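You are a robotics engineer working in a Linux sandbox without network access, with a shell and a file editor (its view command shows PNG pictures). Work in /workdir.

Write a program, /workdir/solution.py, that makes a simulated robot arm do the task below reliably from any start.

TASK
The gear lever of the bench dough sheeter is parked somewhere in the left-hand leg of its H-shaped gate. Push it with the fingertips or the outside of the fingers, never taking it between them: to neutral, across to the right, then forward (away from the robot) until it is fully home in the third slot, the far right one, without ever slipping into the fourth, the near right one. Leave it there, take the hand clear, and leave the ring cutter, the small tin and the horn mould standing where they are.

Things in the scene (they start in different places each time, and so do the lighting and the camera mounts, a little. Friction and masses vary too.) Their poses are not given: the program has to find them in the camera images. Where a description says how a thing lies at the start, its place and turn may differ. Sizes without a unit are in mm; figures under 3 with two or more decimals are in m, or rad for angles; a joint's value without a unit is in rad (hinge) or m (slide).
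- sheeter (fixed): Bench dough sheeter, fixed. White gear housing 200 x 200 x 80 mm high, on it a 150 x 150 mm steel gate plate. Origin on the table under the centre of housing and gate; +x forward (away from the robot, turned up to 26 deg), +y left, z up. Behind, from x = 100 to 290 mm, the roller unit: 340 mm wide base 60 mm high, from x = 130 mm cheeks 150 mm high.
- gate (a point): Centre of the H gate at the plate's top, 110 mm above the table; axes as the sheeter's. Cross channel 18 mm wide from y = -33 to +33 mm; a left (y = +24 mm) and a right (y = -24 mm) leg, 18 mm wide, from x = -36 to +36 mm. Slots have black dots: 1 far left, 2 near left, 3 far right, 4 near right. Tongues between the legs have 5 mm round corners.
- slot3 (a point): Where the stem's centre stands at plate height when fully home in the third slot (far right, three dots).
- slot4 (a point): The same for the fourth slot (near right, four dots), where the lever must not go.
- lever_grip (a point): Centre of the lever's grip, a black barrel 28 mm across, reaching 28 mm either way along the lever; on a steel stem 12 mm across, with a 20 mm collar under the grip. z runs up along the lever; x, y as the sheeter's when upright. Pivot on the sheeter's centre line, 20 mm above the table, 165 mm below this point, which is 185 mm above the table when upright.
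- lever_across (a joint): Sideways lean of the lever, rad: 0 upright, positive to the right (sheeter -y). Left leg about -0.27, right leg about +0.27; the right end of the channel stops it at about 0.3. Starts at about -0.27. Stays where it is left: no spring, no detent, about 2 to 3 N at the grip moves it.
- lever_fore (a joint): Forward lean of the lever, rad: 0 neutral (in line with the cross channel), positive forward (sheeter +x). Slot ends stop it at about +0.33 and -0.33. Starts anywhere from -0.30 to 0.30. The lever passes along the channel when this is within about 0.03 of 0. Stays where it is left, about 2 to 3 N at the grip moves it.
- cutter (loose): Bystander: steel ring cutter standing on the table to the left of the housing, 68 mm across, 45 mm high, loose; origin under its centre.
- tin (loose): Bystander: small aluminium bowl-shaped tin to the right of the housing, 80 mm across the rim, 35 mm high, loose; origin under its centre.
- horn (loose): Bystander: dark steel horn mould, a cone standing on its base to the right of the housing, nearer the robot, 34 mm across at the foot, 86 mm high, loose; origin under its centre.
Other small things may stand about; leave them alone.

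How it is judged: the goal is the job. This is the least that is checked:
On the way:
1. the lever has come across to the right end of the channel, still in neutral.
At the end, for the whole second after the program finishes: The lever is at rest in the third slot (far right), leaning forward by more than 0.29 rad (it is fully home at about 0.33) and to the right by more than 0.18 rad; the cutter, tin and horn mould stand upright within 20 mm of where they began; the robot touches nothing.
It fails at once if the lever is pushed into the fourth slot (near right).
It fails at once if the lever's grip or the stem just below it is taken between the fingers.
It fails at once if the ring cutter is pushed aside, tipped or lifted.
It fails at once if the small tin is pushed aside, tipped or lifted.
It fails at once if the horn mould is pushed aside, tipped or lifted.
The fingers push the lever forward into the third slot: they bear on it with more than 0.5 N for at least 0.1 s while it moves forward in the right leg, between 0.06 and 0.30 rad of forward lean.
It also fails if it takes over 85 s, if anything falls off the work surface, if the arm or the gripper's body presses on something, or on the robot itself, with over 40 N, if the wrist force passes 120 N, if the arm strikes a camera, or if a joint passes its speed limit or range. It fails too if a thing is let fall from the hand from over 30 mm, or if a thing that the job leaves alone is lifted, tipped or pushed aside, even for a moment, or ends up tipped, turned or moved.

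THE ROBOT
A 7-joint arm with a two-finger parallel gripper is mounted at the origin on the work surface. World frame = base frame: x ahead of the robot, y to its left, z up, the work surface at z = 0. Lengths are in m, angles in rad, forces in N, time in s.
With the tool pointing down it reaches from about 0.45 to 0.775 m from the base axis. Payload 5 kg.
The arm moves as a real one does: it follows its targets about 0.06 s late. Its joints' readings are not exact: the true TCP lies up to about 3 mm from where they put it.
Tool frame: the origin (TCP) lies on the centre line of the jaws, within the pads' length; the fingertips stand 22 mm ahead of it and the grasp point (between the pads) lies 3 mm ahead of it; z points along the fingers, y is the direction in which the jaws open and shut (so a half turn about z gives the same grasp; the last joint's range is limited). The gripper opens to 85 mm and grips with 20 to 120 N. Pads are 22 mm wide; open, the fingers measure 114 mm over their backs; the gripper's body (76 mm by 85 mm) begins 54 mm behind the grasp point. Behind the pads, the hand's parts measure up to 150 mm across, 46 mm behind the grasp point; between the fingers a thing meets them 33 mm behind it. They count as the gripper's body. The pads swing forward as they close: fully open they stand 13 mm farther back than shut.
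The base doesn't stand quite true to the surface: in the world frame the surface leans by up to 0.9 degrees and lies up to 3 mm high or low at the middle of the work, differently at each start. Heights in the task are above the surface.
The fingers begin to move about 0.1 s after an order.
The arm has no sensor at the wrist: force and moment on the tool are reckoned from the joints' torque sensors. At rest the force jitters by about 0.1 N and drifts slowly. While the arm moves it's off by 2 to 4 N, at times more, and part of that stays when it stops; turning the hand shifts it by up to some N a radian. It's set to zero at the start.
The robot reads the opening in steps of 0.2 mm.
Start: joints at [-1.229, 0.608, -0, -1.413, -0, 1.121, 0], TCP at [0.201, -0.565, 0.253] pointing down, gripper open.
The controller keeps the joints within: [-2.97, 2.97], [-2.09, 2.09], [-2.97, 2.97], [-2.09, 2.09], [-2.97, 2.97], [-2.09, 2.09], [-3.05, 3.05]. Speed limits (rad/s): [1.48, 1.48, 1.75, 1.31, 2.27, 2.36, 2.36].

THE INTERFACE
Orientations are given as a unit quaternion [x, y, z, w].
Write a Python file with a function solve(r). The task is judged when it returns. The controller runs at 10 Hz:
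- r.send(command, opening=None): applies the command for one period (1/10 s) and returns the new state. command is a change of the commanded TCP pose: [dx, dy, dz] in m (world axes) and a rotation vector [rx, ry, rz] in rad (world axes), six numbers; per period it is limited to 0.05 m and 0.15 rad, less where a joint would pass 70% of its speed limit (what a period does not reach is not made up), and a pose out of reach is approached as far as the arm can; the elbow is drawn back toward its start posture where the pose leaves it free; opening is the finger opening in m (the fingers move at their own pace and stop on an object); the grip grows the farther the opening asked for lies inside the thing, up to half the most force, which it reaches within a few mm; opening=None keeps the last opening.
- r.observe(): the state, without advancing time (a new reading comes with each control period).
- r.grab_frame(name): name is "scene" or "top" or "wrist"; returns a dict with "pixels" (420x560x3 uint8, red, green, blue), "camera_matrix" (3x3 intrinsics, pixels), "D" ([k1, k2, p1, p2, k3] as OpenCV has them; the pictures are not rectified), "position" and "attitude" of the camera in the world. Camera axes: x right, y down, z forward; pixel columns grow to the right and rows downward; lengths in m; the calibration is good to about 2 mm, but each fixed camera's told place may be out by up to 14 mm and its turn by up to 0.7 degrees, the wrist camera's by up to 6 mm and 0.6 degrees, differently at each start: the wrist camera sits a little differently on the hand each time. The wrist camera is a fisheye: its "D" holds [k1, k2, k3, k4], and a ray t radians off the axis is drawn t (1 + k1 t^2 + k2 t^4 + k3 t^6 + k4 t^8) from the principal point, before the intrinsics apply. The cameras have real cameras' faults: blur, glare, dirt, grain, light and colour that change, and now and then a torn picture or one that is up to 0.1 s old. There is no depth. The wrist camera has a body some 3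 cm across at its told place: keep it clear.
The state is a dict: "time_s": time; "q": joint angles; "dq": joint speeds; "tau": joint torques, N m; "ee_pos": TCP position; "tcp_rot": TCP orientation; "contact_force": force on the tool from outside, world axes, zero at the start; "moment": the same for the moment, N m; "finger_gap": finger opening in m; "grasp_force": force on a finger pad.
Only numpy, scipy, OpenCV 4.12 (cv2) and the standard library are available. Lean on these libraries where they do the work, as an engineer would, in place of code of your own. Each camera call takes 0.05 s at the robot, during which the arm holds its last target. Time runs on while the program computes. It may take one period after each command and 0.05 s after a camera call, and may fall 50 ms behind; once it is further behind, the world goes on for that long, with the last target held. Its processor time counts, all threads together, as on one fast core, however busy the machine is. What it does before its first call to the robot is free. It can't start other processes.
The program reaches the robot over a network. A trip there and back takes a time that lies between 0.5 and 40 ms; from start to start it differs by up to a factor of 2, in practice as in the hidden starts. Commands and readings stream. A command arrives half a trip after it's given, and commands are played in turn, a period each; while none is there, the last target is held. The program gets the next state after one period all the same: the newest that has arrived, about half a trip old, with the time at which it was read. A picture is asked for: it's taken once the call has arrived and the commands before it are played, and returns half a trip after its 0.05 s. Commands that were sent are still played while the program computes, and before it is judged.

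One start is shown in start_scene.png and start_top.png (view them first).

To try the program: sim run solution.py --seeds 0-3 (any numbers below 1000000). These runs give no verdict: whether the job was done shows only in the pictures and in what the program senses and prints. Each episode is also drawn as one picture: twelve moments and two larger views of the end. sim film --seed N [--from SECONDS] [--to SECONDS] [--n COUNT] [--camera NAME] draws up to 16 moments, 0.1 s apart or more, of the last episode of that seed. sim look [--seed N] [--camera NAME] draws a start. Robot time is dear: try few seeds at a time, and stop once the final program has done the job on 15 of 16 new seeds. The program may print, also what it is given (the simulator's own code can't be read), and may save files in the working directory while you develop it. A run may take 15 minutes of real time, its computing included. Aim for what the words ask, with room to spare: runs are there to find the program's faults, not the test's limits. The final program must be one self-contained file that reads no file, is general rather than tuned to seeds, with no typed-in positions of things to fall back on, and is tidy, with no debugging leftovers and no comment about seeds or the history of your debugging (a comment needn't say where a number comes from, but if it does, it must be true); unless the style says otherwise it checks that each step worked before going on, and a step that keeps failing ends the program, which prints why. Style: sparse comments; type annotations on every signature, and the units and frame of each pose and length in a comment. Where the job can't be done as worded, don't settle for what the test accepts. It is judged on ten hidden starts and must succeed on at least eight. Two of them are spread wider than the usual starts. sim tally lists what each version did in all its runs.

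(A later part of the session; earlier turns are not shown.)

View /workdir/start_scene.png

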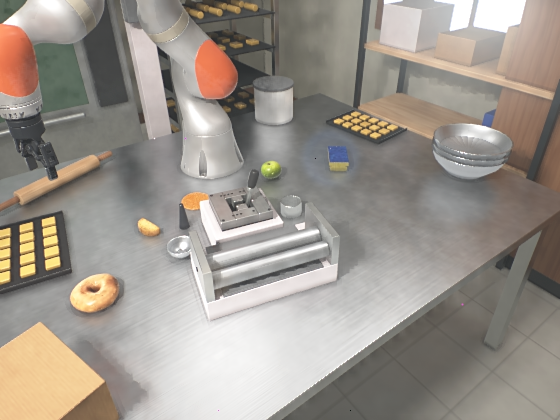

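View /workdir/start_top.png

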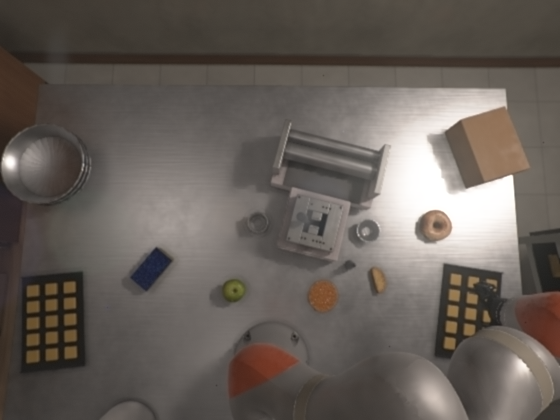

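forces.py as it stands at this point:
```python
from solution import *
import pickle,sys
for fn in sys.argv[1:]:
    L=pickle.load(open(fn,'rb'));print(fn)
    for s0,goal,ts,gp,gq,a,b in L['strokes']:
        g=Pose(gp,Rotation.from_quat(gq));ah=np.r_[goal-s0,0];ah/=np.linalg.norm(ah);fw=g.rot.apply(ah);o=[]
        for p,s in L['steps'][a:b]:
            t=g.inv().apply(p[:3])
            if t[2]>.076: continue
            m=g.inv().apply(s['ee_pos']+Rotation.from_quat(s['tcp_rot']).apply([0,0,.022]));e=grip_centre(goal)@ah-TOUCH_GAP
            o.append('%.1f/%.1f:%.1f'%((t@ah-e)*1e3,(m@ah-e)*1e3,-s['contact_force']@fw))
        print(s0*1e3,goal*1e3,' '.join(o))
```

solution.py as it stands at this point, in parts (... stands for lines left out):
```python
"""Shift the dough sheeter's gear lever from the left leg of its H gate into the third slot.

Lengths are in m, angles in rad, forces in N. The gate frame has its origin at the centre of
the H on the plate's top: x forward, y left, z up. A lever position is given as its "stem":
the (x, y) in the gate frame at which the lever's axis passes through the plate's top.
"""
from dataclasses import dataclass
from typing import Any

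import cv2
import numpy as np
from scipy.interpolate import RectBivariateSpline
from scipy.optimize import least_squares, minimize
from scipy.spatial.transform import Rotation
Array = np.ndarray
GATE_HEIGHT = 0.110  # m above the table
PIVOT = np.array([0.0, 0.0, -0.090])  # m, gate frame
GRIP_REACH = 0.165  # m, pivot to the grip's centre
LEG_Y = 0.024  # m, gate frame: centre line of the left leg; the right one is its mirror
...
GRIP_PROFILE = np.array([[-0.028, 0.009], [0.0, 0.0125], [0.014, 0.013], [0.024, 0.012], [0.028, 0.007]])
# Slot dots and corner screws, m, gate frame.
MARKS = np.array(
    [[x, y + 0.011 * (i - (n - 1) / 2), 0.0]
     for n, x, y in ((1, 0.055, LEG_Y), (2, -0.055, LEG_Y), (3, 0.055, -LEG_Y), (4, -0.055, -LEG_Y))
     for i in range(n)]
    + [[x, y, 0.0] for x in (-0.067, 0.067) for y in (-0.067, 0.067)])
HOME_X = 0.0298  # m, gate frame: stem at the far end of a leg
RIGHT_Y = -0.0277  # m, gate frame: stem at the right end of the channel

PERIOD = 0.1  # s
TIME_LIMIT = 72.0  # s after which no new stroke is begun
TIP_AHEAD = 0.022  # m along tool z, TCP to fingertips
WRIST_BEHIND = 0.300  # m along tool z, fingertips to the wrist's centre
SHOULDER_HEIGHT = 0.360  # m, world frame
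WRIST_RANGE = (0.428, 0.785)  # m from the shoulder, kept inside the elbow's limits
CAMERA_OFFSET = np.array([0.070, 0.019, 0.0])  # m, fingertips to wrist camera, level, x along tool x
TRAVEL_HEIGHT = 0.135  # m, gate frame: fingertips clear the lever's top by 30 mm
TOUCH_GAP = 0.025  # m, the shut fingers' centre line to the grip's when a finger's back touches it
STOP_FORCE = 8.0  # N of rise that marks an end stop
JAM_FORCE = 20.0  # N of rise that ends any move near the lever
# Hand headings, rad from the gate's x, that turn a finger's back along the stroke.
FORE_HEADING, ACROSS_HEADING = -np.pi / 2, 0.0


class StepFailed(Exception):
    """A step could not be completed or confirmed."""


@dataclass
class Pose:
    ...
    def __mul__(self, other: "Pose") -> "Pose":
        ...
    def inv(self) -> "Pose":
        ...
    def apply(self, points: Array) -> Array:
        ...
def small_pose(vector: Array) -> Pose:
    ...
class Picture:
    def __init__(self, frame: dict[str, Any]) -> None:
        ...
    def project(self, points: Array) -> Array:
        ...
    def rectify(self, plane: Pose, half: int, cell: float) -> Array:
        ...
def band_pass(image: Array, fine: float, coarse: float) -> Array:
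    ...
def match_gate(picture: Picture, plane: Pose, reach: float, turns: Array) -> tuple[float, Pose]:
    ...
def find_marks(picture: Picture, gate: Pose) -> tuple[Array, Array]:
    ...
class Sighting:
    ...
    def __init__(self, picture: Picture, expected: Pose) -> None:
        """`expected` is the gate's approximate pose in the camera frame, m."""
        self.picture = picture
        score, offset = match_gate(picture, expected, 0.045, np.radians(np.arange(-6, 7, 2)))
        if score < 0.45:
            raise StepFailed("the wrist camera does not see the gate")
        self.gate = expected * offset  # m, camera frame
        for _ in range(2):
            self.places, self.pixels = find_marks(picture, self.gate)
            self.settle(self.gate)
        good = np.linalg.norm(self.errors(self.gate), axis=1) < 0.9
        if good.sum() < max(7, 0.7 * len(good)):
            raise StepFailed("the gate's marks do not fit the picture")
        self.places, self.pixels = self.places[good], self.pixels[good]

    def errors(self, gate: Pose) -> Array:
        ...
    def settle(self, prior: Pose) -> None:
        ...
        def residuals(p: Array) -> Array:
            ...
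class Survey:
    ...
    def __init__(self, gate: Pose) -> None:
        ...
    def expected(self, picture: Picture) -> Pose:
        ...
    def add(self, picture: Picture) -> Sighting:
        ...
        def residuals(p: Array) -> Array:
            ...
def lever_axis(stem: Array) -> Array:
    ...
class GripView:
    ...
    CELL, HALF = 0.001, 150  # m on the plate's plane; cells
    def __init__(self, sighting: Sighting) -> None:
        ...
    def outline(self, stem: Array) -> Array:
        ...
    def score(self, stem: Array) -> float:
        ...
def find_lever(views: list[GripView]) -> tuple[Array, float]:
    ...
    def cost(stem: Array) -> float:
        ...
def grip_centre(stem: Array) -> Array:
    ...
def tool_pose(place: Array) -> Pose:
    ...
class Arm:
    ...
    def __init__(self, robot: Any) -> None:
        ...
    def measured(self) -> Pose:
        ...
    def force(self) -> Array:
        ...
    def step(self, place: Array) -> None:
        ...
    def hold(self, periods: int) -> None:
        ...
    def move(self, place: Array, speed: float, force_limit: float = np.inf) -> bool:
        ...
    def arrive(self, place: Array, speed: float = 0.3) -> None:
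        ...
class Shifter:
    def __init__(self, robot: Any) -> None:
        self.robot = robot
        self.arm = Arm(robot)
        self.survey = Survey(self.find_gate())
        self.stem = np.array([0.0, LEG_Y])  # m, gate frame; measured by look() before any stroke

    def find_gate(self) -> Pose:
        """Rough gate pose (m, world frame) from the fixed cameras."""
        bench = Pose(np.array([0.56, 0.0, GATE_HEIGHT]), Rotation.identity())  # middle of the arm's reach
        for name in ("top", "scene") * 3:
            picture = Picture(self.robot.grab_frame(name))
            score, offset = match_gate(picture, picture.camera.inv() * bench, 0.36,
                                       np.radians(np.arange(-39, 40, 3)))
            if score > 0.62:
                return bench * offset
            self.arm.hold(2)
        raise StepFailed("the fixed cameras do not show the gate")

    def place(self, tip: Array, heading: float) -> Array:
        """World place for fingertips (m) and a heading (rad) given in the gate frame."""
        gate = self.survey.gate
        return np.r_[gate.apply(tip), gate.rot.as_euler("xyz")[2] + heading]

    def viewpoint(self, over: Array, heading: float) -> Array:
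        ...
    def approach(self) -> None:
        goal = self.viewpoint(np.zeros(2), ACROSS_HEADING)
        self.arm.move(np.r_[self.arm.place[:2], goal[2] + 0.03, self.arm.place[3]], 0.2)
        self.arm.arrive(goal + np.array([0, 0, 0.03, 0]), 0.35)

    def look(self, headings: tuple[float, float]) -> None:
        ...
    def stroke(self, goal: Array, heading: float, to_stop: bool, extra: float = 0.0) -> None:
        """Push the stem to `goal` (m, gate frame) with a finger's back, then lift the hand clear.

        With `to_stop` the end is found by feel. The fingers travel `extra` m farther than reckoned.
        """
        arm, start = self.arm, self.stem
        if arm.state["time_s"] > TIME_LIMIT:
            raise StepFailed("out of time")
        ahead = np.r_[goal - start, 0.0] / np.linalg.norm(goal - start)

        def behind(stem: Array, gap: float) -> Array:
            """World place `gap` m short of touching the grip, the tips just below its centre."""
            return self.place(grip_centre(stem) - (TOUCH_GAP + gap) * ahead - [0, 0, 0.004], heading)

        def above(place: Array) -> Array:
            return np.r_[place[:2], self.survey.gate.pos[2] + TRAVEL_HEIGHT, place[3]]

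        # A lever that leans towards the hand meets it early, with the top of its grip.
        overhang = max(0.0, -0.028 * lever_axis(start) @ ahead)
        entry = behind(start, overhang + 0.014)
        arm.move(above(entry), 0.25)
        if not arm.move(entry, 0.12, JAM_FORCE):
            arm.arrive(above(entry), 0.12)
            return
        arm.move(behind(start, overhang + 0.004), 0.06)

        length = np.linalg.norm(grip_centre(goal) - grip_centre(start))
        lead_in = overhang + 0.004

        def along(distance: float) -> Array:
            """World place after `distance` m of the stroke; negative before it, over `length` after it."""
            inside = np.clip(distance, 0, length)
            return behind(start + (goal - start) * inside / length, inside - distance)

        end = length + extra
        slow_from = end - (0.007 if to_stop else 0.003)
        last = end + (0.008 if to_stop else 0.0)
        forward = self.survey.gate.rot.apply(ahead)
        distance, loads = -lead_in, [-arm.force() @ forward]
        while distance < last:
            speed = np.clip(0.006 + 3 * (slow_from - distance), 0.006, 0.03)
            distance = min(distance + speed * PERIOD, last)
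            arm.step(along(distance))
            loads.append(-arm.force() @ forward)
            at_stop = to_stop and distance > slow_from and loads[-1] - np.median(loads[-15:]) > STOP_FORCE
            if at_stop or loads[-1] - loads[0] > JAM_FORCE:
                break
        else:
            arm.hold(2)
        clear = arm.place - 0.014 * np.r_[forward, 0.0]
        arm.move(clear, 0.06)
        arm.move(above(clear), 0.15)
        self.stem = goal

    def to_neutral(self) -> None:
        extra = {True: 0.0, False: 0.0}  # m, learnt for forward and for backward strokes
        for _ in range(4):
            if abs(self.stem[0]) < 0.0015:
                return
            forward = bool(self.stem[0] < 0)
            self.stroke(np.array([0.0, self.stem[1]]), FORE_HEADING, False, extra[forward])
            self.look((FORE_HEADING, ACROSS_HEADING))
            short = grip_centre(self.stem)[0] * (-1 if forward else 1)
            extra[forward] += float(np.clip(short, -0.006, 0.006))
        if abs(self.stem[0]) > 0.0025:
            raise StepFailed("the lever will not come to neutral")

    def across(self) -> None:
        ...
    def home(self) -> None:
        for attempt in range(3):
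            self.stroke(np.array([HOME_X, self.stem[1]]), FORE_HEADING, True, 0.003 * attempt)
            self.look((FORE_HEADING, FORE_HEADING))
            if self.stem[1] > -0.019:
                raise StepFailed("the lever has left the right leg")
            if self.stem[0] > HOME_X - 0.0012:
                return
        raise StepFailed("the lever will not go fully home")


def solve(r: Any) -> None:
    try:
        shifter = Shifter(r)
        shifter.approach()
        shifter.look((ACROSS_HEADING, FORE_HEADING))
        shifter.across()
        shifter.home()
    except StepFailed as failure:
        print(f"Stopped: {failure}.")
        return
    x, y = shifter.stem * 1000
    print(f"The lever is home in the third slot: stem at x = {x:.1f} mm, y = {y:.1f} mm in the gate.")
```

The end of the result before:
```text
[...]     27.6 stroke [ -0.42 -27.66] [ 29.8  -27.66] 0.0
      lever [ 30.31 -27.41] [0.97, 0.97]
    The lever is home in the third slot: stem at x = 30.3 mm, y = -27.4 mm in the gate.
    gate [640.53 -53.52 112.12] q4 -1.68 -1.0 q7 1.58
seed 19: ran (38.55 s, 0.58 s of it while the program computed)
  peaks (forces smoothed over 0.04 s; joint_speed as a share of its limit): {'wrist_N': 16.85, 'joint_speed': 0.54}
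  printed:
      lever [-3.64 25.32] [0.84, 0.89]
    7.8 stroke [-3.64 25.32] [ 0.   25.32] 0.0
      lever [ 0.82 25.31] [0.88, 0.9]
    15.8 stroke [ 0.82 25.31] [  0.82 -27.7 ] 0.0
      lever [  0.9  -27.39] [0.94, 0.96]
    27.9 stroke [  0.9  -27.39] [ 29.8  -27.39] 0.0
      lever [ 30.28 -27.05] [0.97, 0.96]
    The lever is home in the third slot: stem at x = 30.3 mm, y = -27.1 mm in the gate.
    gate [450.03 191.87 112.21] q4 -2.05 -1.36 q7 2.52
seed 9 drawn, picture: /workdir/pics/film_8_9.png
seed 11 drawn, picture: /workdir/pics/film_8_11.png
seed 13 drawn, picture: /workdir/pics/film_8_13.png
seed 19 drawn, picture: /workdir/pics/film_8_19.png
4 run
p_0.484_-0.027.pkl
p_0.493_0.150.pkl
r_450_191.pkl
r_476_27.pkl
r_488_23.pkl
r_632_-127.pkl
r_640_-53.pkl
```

```bash
cd /workdir; python3 forces.py data/r_488* data/r_450*
```

View /workdir/pics/film_8_11.png

```text
data/r_488_23.pkl
[ 0.46717072 24.78163147] [  0.46717072 -27.7       ] -113.8/-113.8:-0.5 -113.8/-113.7:0.9 -113.8/-113.7:1.0 -111.3/-112.7:1.1 -106.3/-109.2:1.8 -103.8/-105.3:1.4 -100.8/-102.5:1.9 -97.8/-99.5:0.7 -94.8/-96.7:4.0 -91.8/-93.8:4.2 -89.0/-90.9:3.6 -86.1/-88.1:2.7 -83.2/-85.2:4.1 -80.3/-82.3:3.1 -77.3/-79.3:3.5 -74.3/-76.3:2.6 -71.3/-73.3:3.9 -68.2/-70.2:4.5 -65.2/-67.2:2.5 -62.1/-64.1:3.4 -59.0/-61.0:3.8 -55.9/-57.9:3.5 -52.7/-54.8:3.9 -49.6/-51.6:2.2 -46.5/-48.5:2.9 -43.4/-45.4:3.2 -40.3/-42.3:3.2 -37.1/-39.1:2.5 -34.0/-36.0:2.5 -31.0/-32.9:3.0 -27.9/-29.9:3.2 -24.9/-26.8:3.0 -21.8/-23.8:4.2 -18.9/-20.8:2.0 -15.9/-17.8:2.6 -13.0/-14.8:3.1 -10.4/-12.0:2.1 -8.7/-9.8:0.9 -7.4/-8.3:1.6 -6.6/-7.2:1.8 -6.0/-6.4:2.4 -5.4/-5.9:2.6 -4.9/-5.3:2.4 -4.3/-4.7:2.7 -3.7/-4.2:2.9 -3.2/-3.6:2.0 -2.6/-3.1:2.0 -2.1/-2.5:2.3 -1.5/-2.0:2.3 -1.0/-1.4:2.3 -0.4/-0.9:3.1 0.1/-0.4:3.3 0.7/0.1:4.8 1.3/0.6:7.5 1.9/1.0:10.0 2.5/1.5:12.8 0.5/1.0:7.1 -4.5/-1.6:0.7 -9.4/-6.5:-0.8 -11.5/-10.3:-0.2 -11.5/-11.5:-0.2 -11.5/-11.4:-0.1
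[  0.41998672 -27.39192009] [ 29.8        -27.39192009] -63.1/-63.1:1.3 -63.1/-63.1:1.0 -63.1/-63.2:0.2 -60.6/-62.1:1.5 -55.6/-58.6:2.6 -53.1/-54.6:0.7 -50.1/-51.9:1.9 -47.0/-49.0:3.8 -43.9/-45.9:4.1 -40.8/-42.8:4.2 -37.7/-39.7:4.0 -34.6/-36.6:3.4 -31.6/-33.5:3.8 -28.5/-30.5:3.4 -25.5/-27.5:6.1 -22.5/-24.7:8.8 -19.5/-21.8:9.8 -16.6/-19.0:11.5 -13.7/-16.1:11.7 -10.9/-13.2:12.0 -9.0/-10.7:10.5 -7.6/-8.9:9.6 -6.7/-7.7:9.8 -6.1/-6.9:9.5 -5.5/-6.3:9.5 -4.9/-5.7:9.8 -4.4/-5.2:10.2 -3.8/-4.6:9.7 -3.3/-4.0:10.4 -2.7/-3.5:10.4 -2.2/-2.9:9.6 -1.7/-2.4:9.2 -1.1/-1.8:8.4 -0.6/-1.3:7.7 -0.0/-0.7:7.9 0.6/-0.2:9.7 1.2/0.2:11.8 1.8/0.6:13.9 2.4/1.0:16.0 3.0/1.4:19.6 0.9/1.1:11.2 -4.0/-1.2:0.2 -9.0/-6.0:1.1 -11.0/-9.8:2.1 -11.0/-11.1:1.9 -11.0/-11.1:1.0
data/r_450_191.pkl
[-3.64156723 25.31961823] [ 0.         25.31961823] -21.5/-21.5:-0.9 -21.5/-21.5:0.2 -21.5/-21.6:-1.6 -19.0/-20.6:-1.9 -14.0/-17.0:-1.1 -11.5/-13.0:-1.1 -8.5/-10.3:0.1 -6.3/-7.7:2.3 -4.7/-5.7:1.9 -3.6/-4.4:1.9 -2.8/-3.4:2.0 -2.2/-2.7:2.1 -1.6/-2.1:3.1 -1.0/-1.5:2.6 -0.4/-0.9:1.9 -0.0/-0.4:1.7 -0.0/-0.1:1.7 -0.0/-0.1:1.7 -2.1/-0.9:0.1 -7.0/-4.1:-1.3 -11.9/-9.0:-1.4 -14.0/-12.8:-0.9 -14.0/-14.1:-2.4 -14.0/-14.1:-0.5
[ 0.81976891 25.3143568 ] [  0.81976891 -27.7       ] -114.8/-114.9:0.9 -114.8/-114.8:0.8 -114.8/-114.7:1.2 -112.3/-113.7:0.2 -107.3/-110.3:0.7 -104.8/-106.3:1.7 -101.8/-103.6:1.0 -98.8/-100.6:0.8 -95.8/-97.6:3.1 -92.8/-94.9:4.2 -90.0/-91.9:5.0 -87.1/-89.1:3.4 -84.3/-86.2:4.7 -81.3/-83.3:3.0 -78.4/-80.4:4.0 -75.4/-77.4:4.2 -72.4/-74.4:4.5 -69.3/-71.4:4.7 -66.3/-68.3:3.5 -63.2/-65.2:4.3 -60.1/-62.1:3.7 -57.0/-59.0:2.6 -53.8/-55.9:3.6 -50.7/-52.8:2.9 -47.6/-49.6:3.3 -44.5/-46.5:4.2 -41.3/-43.4:3.4 -38.2/-40.3:3.9 -35.1/-37.1:3.6 -32.0/-34.0:3.3 -29.0/-31.0:3.0 -25.9/-27.9:3.8 -22.9/-24.8:4.3 -19.9/-21.8:2.4 -16.9/-18.8:2.6 -14.0/-15.9:4.4 -11.1/-13.0:3.1 -9.1/-10.5:2.3 -7.8/-8.7:1.7 -6.8/-7.5:1.5 -6.2/-6.7:1.6 -5.6/-6.1:2.4 -5.0/-5.5:2.6 -4.5/-4.9:1.7 -3.9/-4.4:2.2 -3.4/-3.8:2.4 -2.8/-3.3:2.5 -2.2/-2.7:2.5 -1.7/-2.2:2.0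 -1.1/-1.6:1.7 -0.6/-1.1:1.7 -0.0/-0.5:3.2 0.6/0.0:4.3 1.2/0.5:6.4 1.8/1.0:8.0 2.4/1.4:10.3 3.0/1.8:13.2 0.9/1.4:7.8 -4.0/-1.2:0.8 -9.0/-6.1:0.8 -11.0/-9.9:0.2 -11.1/-11.0:0.3 -11.1/-11.0:1.7
[  0.89777613 -27.39403582] [ 29.8        -27.39403582] -62.2/-62.2:-0.9 -62.2/-62.2:-0.8 -62.3/-62.3:-1.4 -59.8/-61.3:-0.1 -54.8/-57.7:-0.5 -52.3/-53.7:-0.5 -49.3/-51.0:-0.4 -46.2/-48.2:2.3 -43.1/-45.0:2.7 -40.0/-42.0:2.2 -36.9/-38.9:1.4 -33.8/-35.8:0.9 -30.7/-32.7:1.5 -27.7/-29.6:1.9 -24.7/-26.7:3.6 -21.7/-23.8:4.9 -18.7/-20.9:6.4 -15.8/-18.1:7.6 -12.9/-15.2:7.7 -10.4/-12.4:7.3 -8.6/-10.1:7.1 -7.4/-8.5:6.8 -6.5/-7.4:4.8 -5.9/-6.7:4.9 -5.4/-6.1:4.4 -4.8/-5.5:4.9 -4.3/-4.9:5.7 -3.7/-4.4:6.6 -3.2/-3.8:6.8 -2.6/-3.3:7.0 -2.1/-2.7:6.6 -1.5/-2.2:6.8 -1.0/-1.7:6.7 -0.4/-1.1:5.5 0.1/-0.5:5.6 0.7/-0.0:6.6 1.3/0.5:7.7 1.9/1.0:9.5 2.5/1.4:11.0 3.1/1.8:13.0 3.7/2.2:15.9 1.7/1.9:8.0 -3.3/-0.5:-2.1 -8.2/-5.3:-1.6 -10.3/-9.1:-0.6 -10.3/-10.4:-1.0 -10.2/-10.3:-1.6
```

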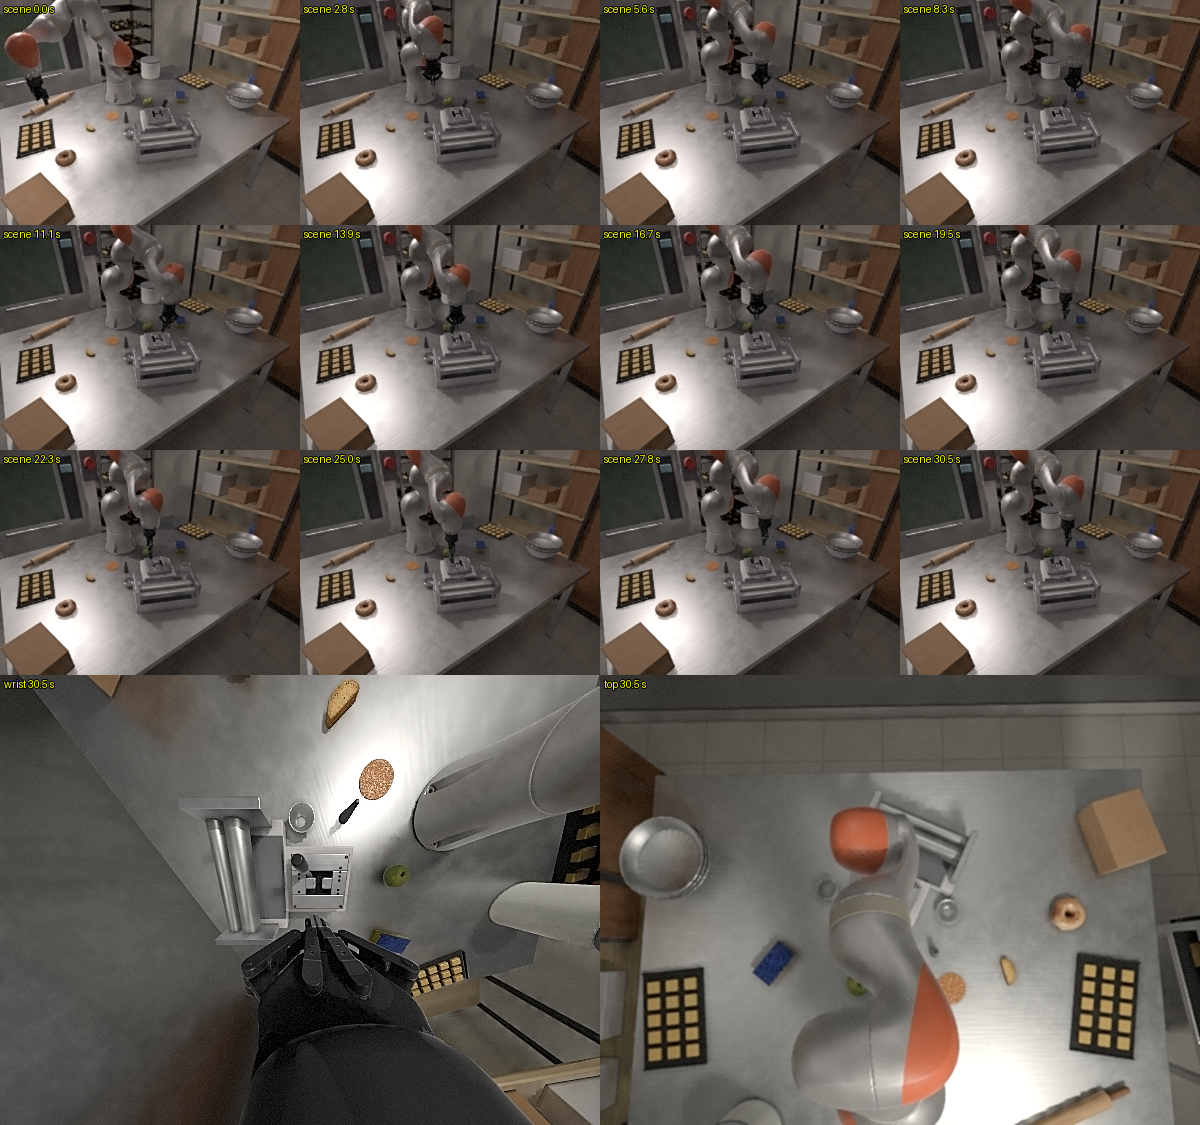

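```bash
cd /workdir; cat > t4.py <<'E'
from solution import *
import pickle,glob
bench=Pose(np.array([.56,0,.11]),Rotation.identity());T=np.radians(np.arange(-39,40,3))
def m(f):
    p=Picture(f);sc,o=match_gate(p,p.camera.inv()*bench,.36,T);return round(sc,2),(bench*o).pos.round(3)[:2],round(o.rot.as_rotvec()[2],2)
for fn in sorted(glob.glob('data/p_*')):
    out,_=pickle.load(open(fn,'rb'));print(fn,[m(f) for f in out[:4]])
d=pickle.load(open('probe.pkl','rb'));f=dict(d['top']);o=[]
for i in range(6,30):
    im=cv2.imread(f'pics/look_{i}.png')[...,::-1].copy();f['pixels']=im;a=m(f);p=Picture(f)
    u=p.project(p.camera.inv().apply(np.array([[*a[1],.11]])))[0].astype(int)
    k=np.zeros(im.shape[:2],'u1');cv2.circle(k,tuple(map(int,u)),24,255,-1);f['pixels']=cv2.inpaint(im,k,3,cv2.INPAINT_TELEA);o.append((a[0],m(f)[0]))
print('true/false',o)
for fn in sorted(glob.glob('data/r_*')):
    L=pickle.load(open(fn,'rb'));print(fn,m(L['frames'][0]),m(L['frames'][1]))
E
python3 t4.py
```

```text
data/p_0.484_-0.027.pkl [(0.8, array([ 0.485, -0.027]), np.float64(-0.47)), (0.88, array([ 0.449, -0.009]), np.float64(-0.42)), (0.87, array([ 0.476, -0.027]), np.float64(-0.42)), (0.87, array([ 0.476, -0.027]), np.float64(-0.42))]
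data/p_0.493_0.150.pkl [(0.84, array([0.494, 0.15 ]), np.float64(0.42)), (0.81, array([0.515, 0.126]), np.float64(0.42)), (0.86, array([0.503, 0.138]), np.float64(0.42)), (0.83, array([0.503, 0.138]), np.float64(0.42))]
true/false [(0.83, 0.52), (0.86, 0.44), (0.82, 0.48), (0.81, 0.49), (0.86, 0.53), (0.82, 0.49), (0.85, 0.52), (0.81, 0.52), (0.8, 0.52), (0.79, 0.44), (0.84, 0.53), (0.84, 0.55), (0.82, 0.5), (0.83, 0.54), (0.86, 0.52), (0.86, 0.4), (0.85, 0.49), (0.84, 0.44), (0.8, 0.47), (0.8, 0.53), (0.83, 0.52), (0.81, 0.55), (0.81, 0.48), (0.81, 0.47)]
data/r_450_191.pkl (0.86, array([0.458, 0.201]), np.float64(-0.37)) (0.83, array([0.449, 0.192]), np.float64(-0.37))
data/r_476_27.pkl (0.84, array([0.488, 0.033]), np.float64(0.21)) (0.85, array([0.476, 0.027]), np.float64(0.26))
data/r_488_23.pkl (0.84, array([0.47 , 0.021]), np.float64(-0.42)) (0.78, array([0.482, 0.024]), np.float64(-0.42))
data/r_632_-127.pkl (0.81, array([ 0.632, -0.135]), np.float64(0.1)) (0.82, array([ 0.632, -0.126]), np.float64(0.05))
data/r_640_-53.pkl (0.82, array([ 0.65 , -0.045]), np.float64(0.05)) (0.85, array([ 0.641, -0.057]), np.float64(0.05))
```

```bash
cd /workdir; python3 - <<'E'
s=open('solution.py').read()
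def rp(a,b):
    global s
    assert a in s,a
    s=s.replace(a,b)
rp('HOME_X = 0.0298','HOME_X = 0.030')
rp('HOME_X - 0.0012','HOME_X - 0.001')
rp('TOUCH_GAP = 0.025','TOUCH_GAP = 0.026')
rp('TIME_LIMIT = 72.0','TIME_LIMIT = 70.0')
rp('expected, 0.045,','expected, 0.06,')
rp('score > 0.62','score > 0.66')
rp('''# Hand headings, rad from the gate's x, that turn a finger's back along the stroke.
FORE_HEADING, ACROSS_HEADING = -np.pi / 2, 0.0
''','''ACROSS_HEADING = 0.0  # rad, tool x from the gate's x: a finger's back faces along the channel
''')
rp('''before any stroke
''','''before any stroke
        # A finger's back faces along the legs either way round; take the turn that spares the last joint.
        base = self.survey.gate.inv().pos  # m, gate frame
        self.fore_heading = float(np.copysign(np.pi / 2, -base[1]))  # rad, tool x from the gate's x
''')
rp('shifter.look((ACROSS_HEADING, FORE_HEADING))','shifter.look((ACROSS_HEADING, shifter.fore_heading))')
rp('FORE_HEADING','self.fore_heading')
rp('''        ahead = np.r_[goal - start, 0.0] / np.linalg.norm(goal - start)
''','''        axis = 1 if heading == ACROSS_HEADING else 0
        ahead = np.eye(3)[axis] * np.sign(goal[axis] - start[axis])
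''')
rp('''            self.stroke(np.array([HOME_X, self.stem[1]]),''','''            # Aiming for the leg's centre line eases the stem off the right wall.
            self.stroke(np.array([HOME_X, -LEG_Y]),''')
rp('''            extra[forward] += float(np.clip(short, -0.006, 0.006))
''','''            if abs(short) < 0.010:
                extra[forward] += short
''')
open('solution.py','w').write(s)
E
cat > hook2.py <<'E'

_ac=Shifter.across
def across(self):
    near=np.hypot(*self.survey.gate.pos[:2])<.55
    self.stroke(np.array([-.028 if near else .028,self.stem[1]]),self.fore_heading,False)
    self.look((self.fore_heading,self.fore_heading));_ac(self)
Shifter.across=across
_g=Wrap.grab_frame
def g(s,n):
    f=_g(s,n)
    if n=='top': f=dict(f,pixels=np.random.randint(0,255,f['pixels'].shape).astype('u1'))
    return f
Wrap.grab_frame=g
E
rm data/r_*; cat solution.py hook.py hook2.py > dev.py; sim run dev.py --seeds 6,10,8; python3 forces.py data/r_* | cut -c1-1300
```

```text
seed 6: ran (48.38 s, 0.73 s of it while the program computed)
  peaks (forces smoothed over 0.04 s; joint_speed as a share of its limit): {'wrist_N': 17.7, 'joint_speed': 0.57}
  printed:
      lever [-4.91 24.72] [0.85, 0.93]
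    7.1 stroke [-4.91 24.72] [-28.    24.72] 0.0
      lever [-25.08  27.24] [0.94, 0.95]
    15.2 stroke [-25.08  27.24] [ 0.   27.24] 0.0
      lever [ 0.48 27.01] [0.9, 0.77]
    25.1 stroke [ 0.48 27.01] [  0.48 -27.7 ] 0.0
      lever [ -0.07 -27.23] [0.89, 0.75]
    37.4 stroke [ -0.07 -27.23] [ 30. -24.] 0.0
      lever [ 30.83 -27.54] [0.95, 0.9]
    The lever is home in the third slot: stem at x = 30.8 mm, y = -27.5 mm in the gate.
    gate [477.28   0.5  116.02] q4 -2.04 -1.36 q7 1.69
seed 10: ran (48.38 s, 0.72 s of it while the program computed)
  peaks (forces smoothed over 0.04 s; joint_speed as a share of its limit): {'wrist_N': 16.43, 'joint_speed': 0.54}
  printed:
      lever [-2.1  25.79] [0.81, 0.9]
    7.0 stroke [-2.1  25.79] [28.   25.79] 0.0
      lever [27.51 26.8 ] [0.95, 0.93]
    15.6 stroke [27.51 26.8 ] [ 0.  26.8] 0.0
      lever [ 0.27 26.9 ] [0.9, 0.93]
    25.5 stroke [ 0.27 26.9 ] [  0.27 -27.7 ] 0.0
      lever [  0.25 -27.83] [0.85, 0.93]
    37.7 stroke [  0.25 -27.83] [ 30. -24.] 0.0
      lever [ 30.68 -27.99] [0.95, 0.93]
    The lever is home in the third slot: stem at x = 30.7 mm, y = -28.0 mm in the gate.
    gate [ 600.63 -142.48  108.81] q4 -1.69 -0.9 q7 1.64
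seed 8: ran (2.88 s)
  peaks (forces smoothed over 0.04 s; joint_speed as a share of its limit): {'wrist_N': 0.1, 'joint_speed': 0.0}
  printed:
    Stopped: the fixed cameras do not show the gate.
    gate [0. 0. 0.] q4 -1.41 -1.41 q7 0.0
seed 6 drawn, picture: /workdir/pics/film_11_6.png
seed 8 drawn, picture: /workdir/pics/film_11_8.png
seed 10 drawn, picture: /workdir/pics/film_11_10.png
3 run
data/r_0_0.pkl
data/r_477_0.pkl
[-4.90877151 24.71898651] [-28.          24.71898651] -52.7/-52.7:-4.1 -52.7/-52.7:-4.4 -52.7/-52.7:-4.9 -50.2/-51.6:-3.3 -45.2/-48.2:-3.2 -42.7/-44.2:-4.1 -39.7/-41.5:-2.7 -36.7/-38.5:-4.6 -33.6/-35.6:-2.4 -30.5/-32.6:-2.8 -27.5/-29.6:0.5 -24.4/-27.1:4.7 -21.4/-24.6:10.0 -18.4/-21.5:7.0 -15.5/-18.2:3.3 -12.6/-15.1:5.1 -9.7/-12.2:3.9 -7.0/-9.5:2.4 -5.2/-7.2:2.5 -3.9/-5.6:2.6 -3.0/-4.4:2.5 -2.4/-3.6:2.3 -1.8/-3.0:3.2 -1.3/-2.5:3.8 -0.7/-1.9:2.6 -0.2/-1.4:3.2 0.0/-0.9:3.1 0.0/-0.8:3.0 0.0/-0.8:2.9 -2.1/-1.4:-2.5 -7.0/-4.1:-5.7 -11.9/-9.0:-4.8 -14.0/-12.8:-5.2 -14.0/-14.0:-4.8 -14.0/-13.9:-5.4
[-25.08004117  27.24411178] [ 0.         27.24411178] -63.8/-63.8:5.0 -63.8/-63.8:4.6 -63.7/-63.8:3.3 -63.7/-63.8:4.7 -61.2/-62.7:5.0 -56.2/-59.2:5.3 -53.7/-55.3:5.3 -50.7/-52.5:4.9 -47.7/-49.6:9.9 -44.7/-47.3:18.9 -41.8/-44.5:18.4 -39.0/-41.6:17.8 -36.1/-38.6:16.0 -33.3/-35.6:13.3 -30.4/-32.6:10.7 -27.4/-29.5:10.1 -24.5/-26.5:8.0 -21.5/-23.5:8.9 -18.5/-20.5:8.4 -15.4/-17.4:7.9 -12.4/-14.4:6.8 -9.3/-11.3:6.6 -6.8/-8.5:7.4 -5.1/-6.3:6.8 -3.9/-4.8:6.7 -3.0/-3.7:6.9 -2.4/-2.9:6.8 -1.8/-2.3:7.3 -1.2/-1.7:7.0 -0.6/-1.1:7.0 -0.0/-0.5:7.0 -0.0/-0.2:7.0 -0.0/-0.1:7.1 -2.1/-0.9:4.9 -7.0/-4.1:3.9 -11.9/-9.0:3.7 -14.0/-12.8:4.6 -14.0/-14.1:4.5 -14.0/-14.1:4.5
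[ 0.48266602 27.01025391] [  0.48266602 -27.7       ] -118.0/-118.0:-1.5 -118.0/-118.0:-1.4 -118.0/-118.0:-0.9 -115.5/-117.0:-0.6 -110.5/-113.5:0.2 -108.0/-109.5:-0.9 -105.0/-106.8:-0.3 -102.0/-103.8:-0.6 -99.0/-100.9:2.8 -96.0/-98.0:2.5 -93.2/-95.1:3.5 -90.4/-92.3:1.2 -87.6/-89.5:3.0 -84.7/-86.6:3.8 -81.7/-83.7:2.6 -78.8/-80.7:1.9 -75.8/-77.7:1.1 -72.8/-74.7:0.9 -69.7/-71.7:1.2 -66.6/-68.6:1.9 -63.6/-65.5:1.2 -60.4/-62.4:0.7 -57.3/-59.3:1.4 -54.2/-56.2:2.6 -51.1/-53.1:1.3 -47.9/-49.9:1.6 -44.8/-46.8:1.9 -41.7/-43.6:0.2 -38.5/-40.5:1.0 -35.4/-37.4:1.9 -32.3/-34.3:2.6 -29.3/-31.2:2.2 -26.2/-28.2:1.0 -23.2/-25.1:0.6 -20.1/-22.0:2.2 -17.2/-19.0:1.4 -14.2/-16.0:1.5 -11.3/-13.1:1.4 -9.3/-10.6:0.7 -7.9/-8.8:1.1 -6.9/-7.5:1.4 -6.2/-6.7:1.4 -5.6/-6.1:1.0 -5.1/-5.5:0.9 -4.5/-4.9:1.0 -4.0/-4.4:0.6 -3.4/-3.8:0.7 -2.8/-3.2:0.6 -2.3/-2.7:0.5 -1.7/-2.1:0.8 -1.2/-1.6:1.5 -0.6/-1.0:0.9 -0.1/-0.5:0.7 0.5/0.1:0.4 1.1/0.7:1.6 1.7/1.2:3.7 2.3/1.7:5.1 2.9/2.2:7.2 3.5/2.6:10.6 1.5/2.1:5.2 -3.5/-0.6:-1.9 -8.4/-5.5:-0.7 -10.5/-9.3:-1.3 -10.5/-10.5:-0.9 -10.5/-10.5:-1.7
[ -0.07014084 -27.23237801] [ 30. -24.] -65.0/-65.1:4.9 -65.0/-65.0:4.9 -65.0/-65.1:6.4 -62.5/-64.1:7.3 -57.5/-60.5:5.7 -55.0/-56.5:4.5 -52.1/-53.8:5.1 -49.0/-51.0:8.0 -45.9/-47.9:8.3 -42.8/-44.8:8.8 -39.8/-41.8:8.2 -36.7/-38.7:8.3 -33.6/-35.6:7.8 -30.6/-32.5:7.4 -27.5/-29.5:7.5 -24.5/-26.6:9.4 -21.5/-23.7:12.3 -18.5/-20.9:13.4 -15.6/-18.0:15.2 -12.7/-15.1:14.8 -10.2/-12.4:14.0 -8.4/-10.1:13.6 -7.2/-8.5:14.5 -6.4/-7.5:14.6 -5.8/-6.7:12.8 -5.3/-6.1:12.5 -4.7/-5.5:12.9 -4.1/-5.0:13.7 -3.6/-4.4:13.4 -3.0/-3.9:13.9 -2.5/-3.3:14.1 -1.9/-2.7:12.6 -1.4/-2.2:12.5 -0.8/-1.6:11.7 -0.3/-1.1:11.3 0.3/-0.5:11.9 0.9/0.1:11.8 1.5/0.6:12.4 2.1/1.1:12.8 2.7/1.7:12.9 3.3/2.2:14.1 3.9/2.6:15.1 4.5/3.0:17.6 5.1/3.4:20.0 5.7/3.8:22.9 3.6/3.5:16.2 -1.3/1.4:3.8 -6.2/-3.3:3.9 -8.3/-7.1:4.4 -8.3/-8.3:5.0 -8.3/-8.4:5.4
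data/r_600_-142.pkl
[-2.0954361  25.79087448] [28.         25.79087448] -65.6/-65.6:-3.2 -65.6/-65.7:-3.0 -65.6/-65.7:-2.8 -63.1/-64.6:-2.5 -58.1/-61.1:-2.9 -55.6/-57.1:-3.3 -52.6/-54.4:-2.1 -49.6/-51.5:-0.1 -46.5/-48.4:-0.1 -43.4/-45.3:0.9 -40.3/-42.2:0.6 -37.2/-39.1:0.6 -34.1/-36.1:-0.3 -31.1/-33.0:-0.5 -28.0/-29.9:0.8 -25.0/-27.0:3.3 -22.0/-24.2:4.4 -19.0/-21.3:5.9 -16.1/-18.4:4.4 -13.2/-15.5:7.3 -10.3/-12.6:6.9 -7.5/-9.6:5.9 -5.5/-7.1:4.1 -4.1/-5.3:4.8 -3.1/-4.0:4.0 -2.5/-3.2:3.7 -1.9/-2.5:3.3 -1.4/-2.0:3.3 -0.8/-1.4:4.0 -0.3/-0.9:4.3 -0.0/-0.4:4.0 -0.0/-0.2:2.7 -0.0/-0.2:2.6 -2.1/-0.9:-3.0 -7.0/-4.1:-3.8 -11.9/-9.0:-2.7 -14.0/-12.8:-3.2 -14.0/-14.1:-3.7 -14.0/-14.1:-3.7
[27.51387656 26.8022173 ] [ 0.        26.8022173] -68.2/-68.1:2.6 -68.2/-68.2:2.3 -68.3/-68.2:2.8 -68.3/-68.2:3.0 -65.8/-67.1:2.8 -60.8/-63.7:2.9 -58.3/-59.8:2.6 -55.3/-57.0:3.3 -52.3/-54.0:3.4 -49.3/-51.2:11.0 -46.3/-48.9:14.3 -43.5/-46.3:15.3 -40.7/-43.6:14.7 -37.9/-40.7:14.1 -35.0/-37.7:12.1 -32.1/-34.7:10.8 -29.2/-31.5:8.5 -26.2/-28.4:7.2 -23.2/-25.3:6.0 -20.2/-22.3:5.7 -17.2/-19.3:6.3 -14.1/-16.2:5.7 -11.1/-13.1:6.4 -8.1/-10.1:5.3 -6.0/-7.4:4.5 -4.5/-5.6:5.0 -3.4/-4.3:5.2 -2.7/-3.4:5.9 -2.1/-2.7:6.0 -1.5/-2.1:5.2 -0.9/-1.5:4.9 -0.2/-0.8:5.2 -0.0/-0.4:4.4 -0.0/-0.2:4.4 -0.0/-0.2:4.6 -2.1/-1.0:3.2 -7.0/-4.1:1.7 -11.9/-9.0:3.4 -14.0/-12.8:3.1 -14.0/-13.9:2.5 -13.9/-13.8:2.8
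[ 0.27223206 26.89883423] [  0.27223206 -27.7       ] -117.8/-117.8:-1.4 -117.8/-117.8:-1.2 -117.8/-117.8:-2.2 -115.3/-116.8:-1.4 -110.3/-113.3:-1.5 -107.8/-109.2:-2.1 -104.8/-106.6:-1.7 -101.8/-103.6:-1.5 -98.8/-100.7:1.0 -95.8/-97.9:1.3 -93.0/-94.9:3.2 -90.2/-92.1:2.0 -87.3/-89.3:1.9 -84.4/-86.4:2.3 -81.5/-83.5:1.5 -78.6/-80.5:1.6 -75.6/-77.6:1.0 -72.5/-74.6:0.1 -69.5/-71.5:-0.2 -66.4/-68.4:0.6 -63.3/-65.4:1.1 -60.2/-62.3:2.0 -57.1/-59.1:0.7 -54.0/-56.0:-0.0 -50.8/-52.9:0.4 -47.7/-49.7:0.3 -44.6/-46.6:0.2 -41.4/-43.5:0.5 -38.3/-40.3:0.5 -35.2/-37.2:1.2 -32.1/-34.1:0.7 -29.0/-31.0:0.9 -26.0/-27.9:0.8 -22.9/-24.9:-0.0 -19.9/-21.9:0.6 -17.0/-18.9:0.7 -14.0/-15.9:0.1 -11.1/-13.0:1.2 -9.2/-10.4:0.3 -7.8/-8.7:0.3 -6.8/-7.5:-0.1 -6.2/-6.7:-0.5 -5.6/-6.1:0.4 -5.0/-5.5:0.6 -4.5/-4.9:0.4 -3.9/-4.4:0.5 -3.4/-3.8:0.4 -2.8/-3.3:0.4 -2.2/-2.7:-0.1 -1.7/-2.1:-0.4 -1.1/-1.6:-0.6 -0.6/-1.0:-0.8 -0.0/-0.5:0.1 0.6/-0.0:1.5 1.2/0.4:3.5 1.8/0.9:5.4 2.4/1.3:7.8 3.0/1.6:10.1 0.9/1.2:4.8 -4.0/-1.2:-3.0 -9.0/-6.0:-1.9 -11.0/-9.9:-1.7 -11.1/-11.1:-1.3 -11.1/-11.0:-2.2
[  0.25036812 -27.82991695] [ 30. -24.] -64.5/-64.5:-2.8 -64.5/-64.6:-2.3 -64.5/-64.6:-2.7 -62.0/-63.5:-1.7 -57.0/-60.0:-1.6 -54.5/-56.0:-3.5 -51.6/-53.3:-3.2 -48.5/-50.5:0.0 -45.4/-47.4:0.3 -42.4/-44.4:-0.1 -39.3/-41.3:0.1 -36.2/-38.2:0.9 -33.1/-35.1:1.7 -30.1/-32.1:0.5 -27.1/-29.1:0.5 -24.0/-26.2:2.4 -21.0/-23.3:6.0 -18.1/-20.4:6.3 -15.1/-17.6:7.7 -12.2/-14.6:6.7 -9.8/-11.9:6.4 -8.2/-9.7:6.3 -7.1/-8.3:5.0 -6.3/-7.3:4.9 -5.7/-6.5:4.8 -5.1/-6.0:5.1 -4.6/-5.4:5.1 -4.0/-4.8:3.3 -3.4/-4.3:4.4 -2.9/-3.7:4.9 -2.3/-3.2:4.6 -1.8/-2.6:5.3 -1.2/-2.0:5.1 -0.7/-1.5:4.7 -0.1/-0.9:5.5 0.5/-0.4:4.7 1.0/0.2:5.4 1.6/0.7:7.0 2.2/1.1:8.1 2.8/1.5:11.1 3.4/1.9:13.3 1.4/1.6:5.8 -3.5/-0.7:-4.2 -8.4/-5.5:-2.9 -10.5/-9.3:-3.1 -10.5/-10.5:-2.7 -10.5/-10.6:-2.8
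```

```bash
cd /workdir; python3 - <<'E'
s=open('solution.py').read()
def rp(a,b):
    global s
    assert a in s,a
    s=s.replace(a,b)
rp('''            # Aiming for the leg's centre line eases the stem off the right wall.
            self.stroke(np.array([HOME_X, -LEG_Y]),''','''            self.stroke(np.array([HOME_X, self.stem[1]]),''')
rp('''        axis = 1 if heading == ACROSS_HEADING else 0
        ahead = np.eye(3)[axis] * np.sign(goal[axis] - start[axis])
''','''        ahead = np.r_[goal - start, 0.0] / np.linalg.norm(goal - start)
''')
rp('JAM_FORCE = 20.0  # N of rise that ends any move near the lever','''JAM_FORCE = 28.0  # N of rise that ends a stroke; the stem drags by up to 15 N beside the tongues
BUMP_FORCE = 15.0  # N of change that ends the descent beside the grip''')
rp('arm.move(entry, 0.12, JAM_FORCE)','arm.move(entry, 0.12, BUMP_FORCE)')
a=s.index('    def find_gate');b=s.index('    def place(')
s=s[:a]+'''    def search_pictures(self) -> Iterator[Picture]:
        """Pictures of the bench: from the fixed cameras, then from the wrist held high above it."""
        for name in ("top", "top", "scene"):
            yield Picture(self.robot.grab_frame(name))
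            self.arm.hold(2)
        self.arm.move(np.r_[self.arm.place[:2], SEARCH_HEIGHT, self.arm.place[3]], 0.2)
        for y in (-0.15, 0.0, 0.15):
            self.arm.arrive(np.array([0.43, y, SEARCH_HEIGHT, 0.0]))
            yield Picture(self.robot.grab_frame("wrist"))

    def find_gate(self) -> Pose:
        """Rough gate pose: m, world frame."""
        bench = Pose(np.array([0.56, 0.0, GATE_HEIGHT]), Rotation.identity())  # centre of the search
        for picture in self.search_pictures():
            score, offset = match_gate(picture, picture.camera.inv() * bench, 0.36,
                                       np.radians(np.arange(-39, 40, 3)))
            if score > 0.66:
                return bench * offset
        raise StepFailed("no camera shows the gate")

'''+s[b:]
rp('from dataclasses','from collections.abc import Iterator\nfrom dataclasses')
rp('TRAVEL_HEIGHT = 0.135','SEARCH_HEIGHT = 0.330  # m, world frame: fingertips while the wrist camera seeks the gate\nTRAVEL_HEIGHT = 0.135')
rp('''        goal = self.viewpoint(np.zeros(2), ACROSS_HEADING)
        self.arm.move(np.r_[self.arm.place[:2], goal[2] + 0.03, self.arm.place[3]], 0.2)
        self.arm.arrive(goal + np.array([0, 0, 0.03, 0]), 0.35)''','''        goal = self.viewpoint(np.zeros(2), ACROSS_HEADING) + np.array([0, 0, 0.03, 0])
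        self.arm.move(np.r_[self.arm.place[:2], goal[2], self.arm.place[3]], 0.2)
        self.arm.arrive(goal, 0.35)''')
open('solution.py','w').write(s)
E
cat > hook2.py <<'E'

_g=Wrap.grab_frame
def g(s,n):
    f=_g(s,n)
    if n!='wrist': f=dict(f,pixels=np.random.randint(0,255,f['pixels'].shape).astype('u1'))
    return f
Wrap.grab_frame=g
_mg=match_gate
def match_gate(p,pl,re,t):
    o=_mg(p,pl,re,t);print('   match',round(o[0],2),o[1].pos*1e3);return o
E
cat solution.py hook.py hook2.py > dev.py; sim run dev.py --seeds 8,15
```

```text
seed 8: ran (41.33 s, 0.57 s of it while the program computed)
  peaks (forces smoothed over 0.04 s; joint_speed as a share of its limit): {'wrist_N': 19.23, 'joint_speed': 0.6}
  printed:
       match 0.21 [-177.  183.    0.]
       match 0.25 [57. 75.  0.]
       match 0.24 [-228.  252.    0.]
       match 0.91 [-105.  117.    0.]
       match 0.89 [0. 0. 0.]
       match 0.9 [3. 0. 0.]
      lever [ 5.18 25.79] [0.94, 0.88]
    10.1 stroke [ 5.18 25.79] [ 0.   25.79] 0.0
       match 0.92 [0. 0. 0.]
       match 0.88 [0. 0. 0.]
      lever [ 0.42 25.86] [0.88, 0.92]
    18.3 stroke [ 0.42 25.86] [  0.42 -27.7 ] 0.0
       match 0.9 [0. 0. 0.]
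       match 0.88 [0. 0. 0.]
      lever [  0.43 -27.14] [0.95, 0.95]
    30.4 stroke [  0.43 -27.14] [ 30.   -27.14] 0.0
       match 0.9 [0. 0. 0.]
       match 0.88 [0. 0. 0.]
      lever [ 30.59 -27.35] [0.95, 0.95]
    The lever is home in the third slot: stem at x = 30.6 mm, y = -27.4 mm in the gate.
    gate [458.3  117.36 111.39] q4 -2.01 -1.28 q7 1.78
seed 15: ran (35.93 s, 0.44 s of it while the program computed)
  peaks (forces smoothed over 0.04 s; joint_speed as a share of its limit): {'wrist_N': 18.71, 'joint_speed': 0.58}
  printed:
       match 0.21 [-123.  201.    0.]
       match 0.22 [339. 105.   0.]
       match 0.23 [-261.  270.    0.]
       match 0.54 [ -27. -216.    0.]
       match 0.69 [ -27. -216.    0.]
       match 0.68 [-3. -3.  0.]
       match 0.65 [ 6. -6.  0.]
      lever [-0.66 24.34] [0.82, 0.83]
    11.6 stroke [-0.66 24.34] [ -0.66 -27.7 ] 0.0
       match 0.89 [0. 0. 0.]
       match 0.87 [0. 0. 0.]
      lever [ -0.35 -27.3 ] [0.86, 0.9]
    24.9 stroke [ -0.35 -27.3 ] [ 30.  -27.3] 0.0
       match 0.89 [0. 0. 0.]
       match 0.88 [0. 0. 0.]
      lever [ 29.76 -27.04] [0.95, 0.95]
    The lever is home in the third slot: stem at x = 29.8 mm, y = -27.0 mm in the gate.
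    gate [ 533.16 -224.56  110.17] q4 -1.89 -1.28 q7 1.16
seed 8 drawn, picture: /workdir/pics/film_13_8.png
seed 15 drawn, picture: /workdir/pics/film_13_15.png
2 run
```

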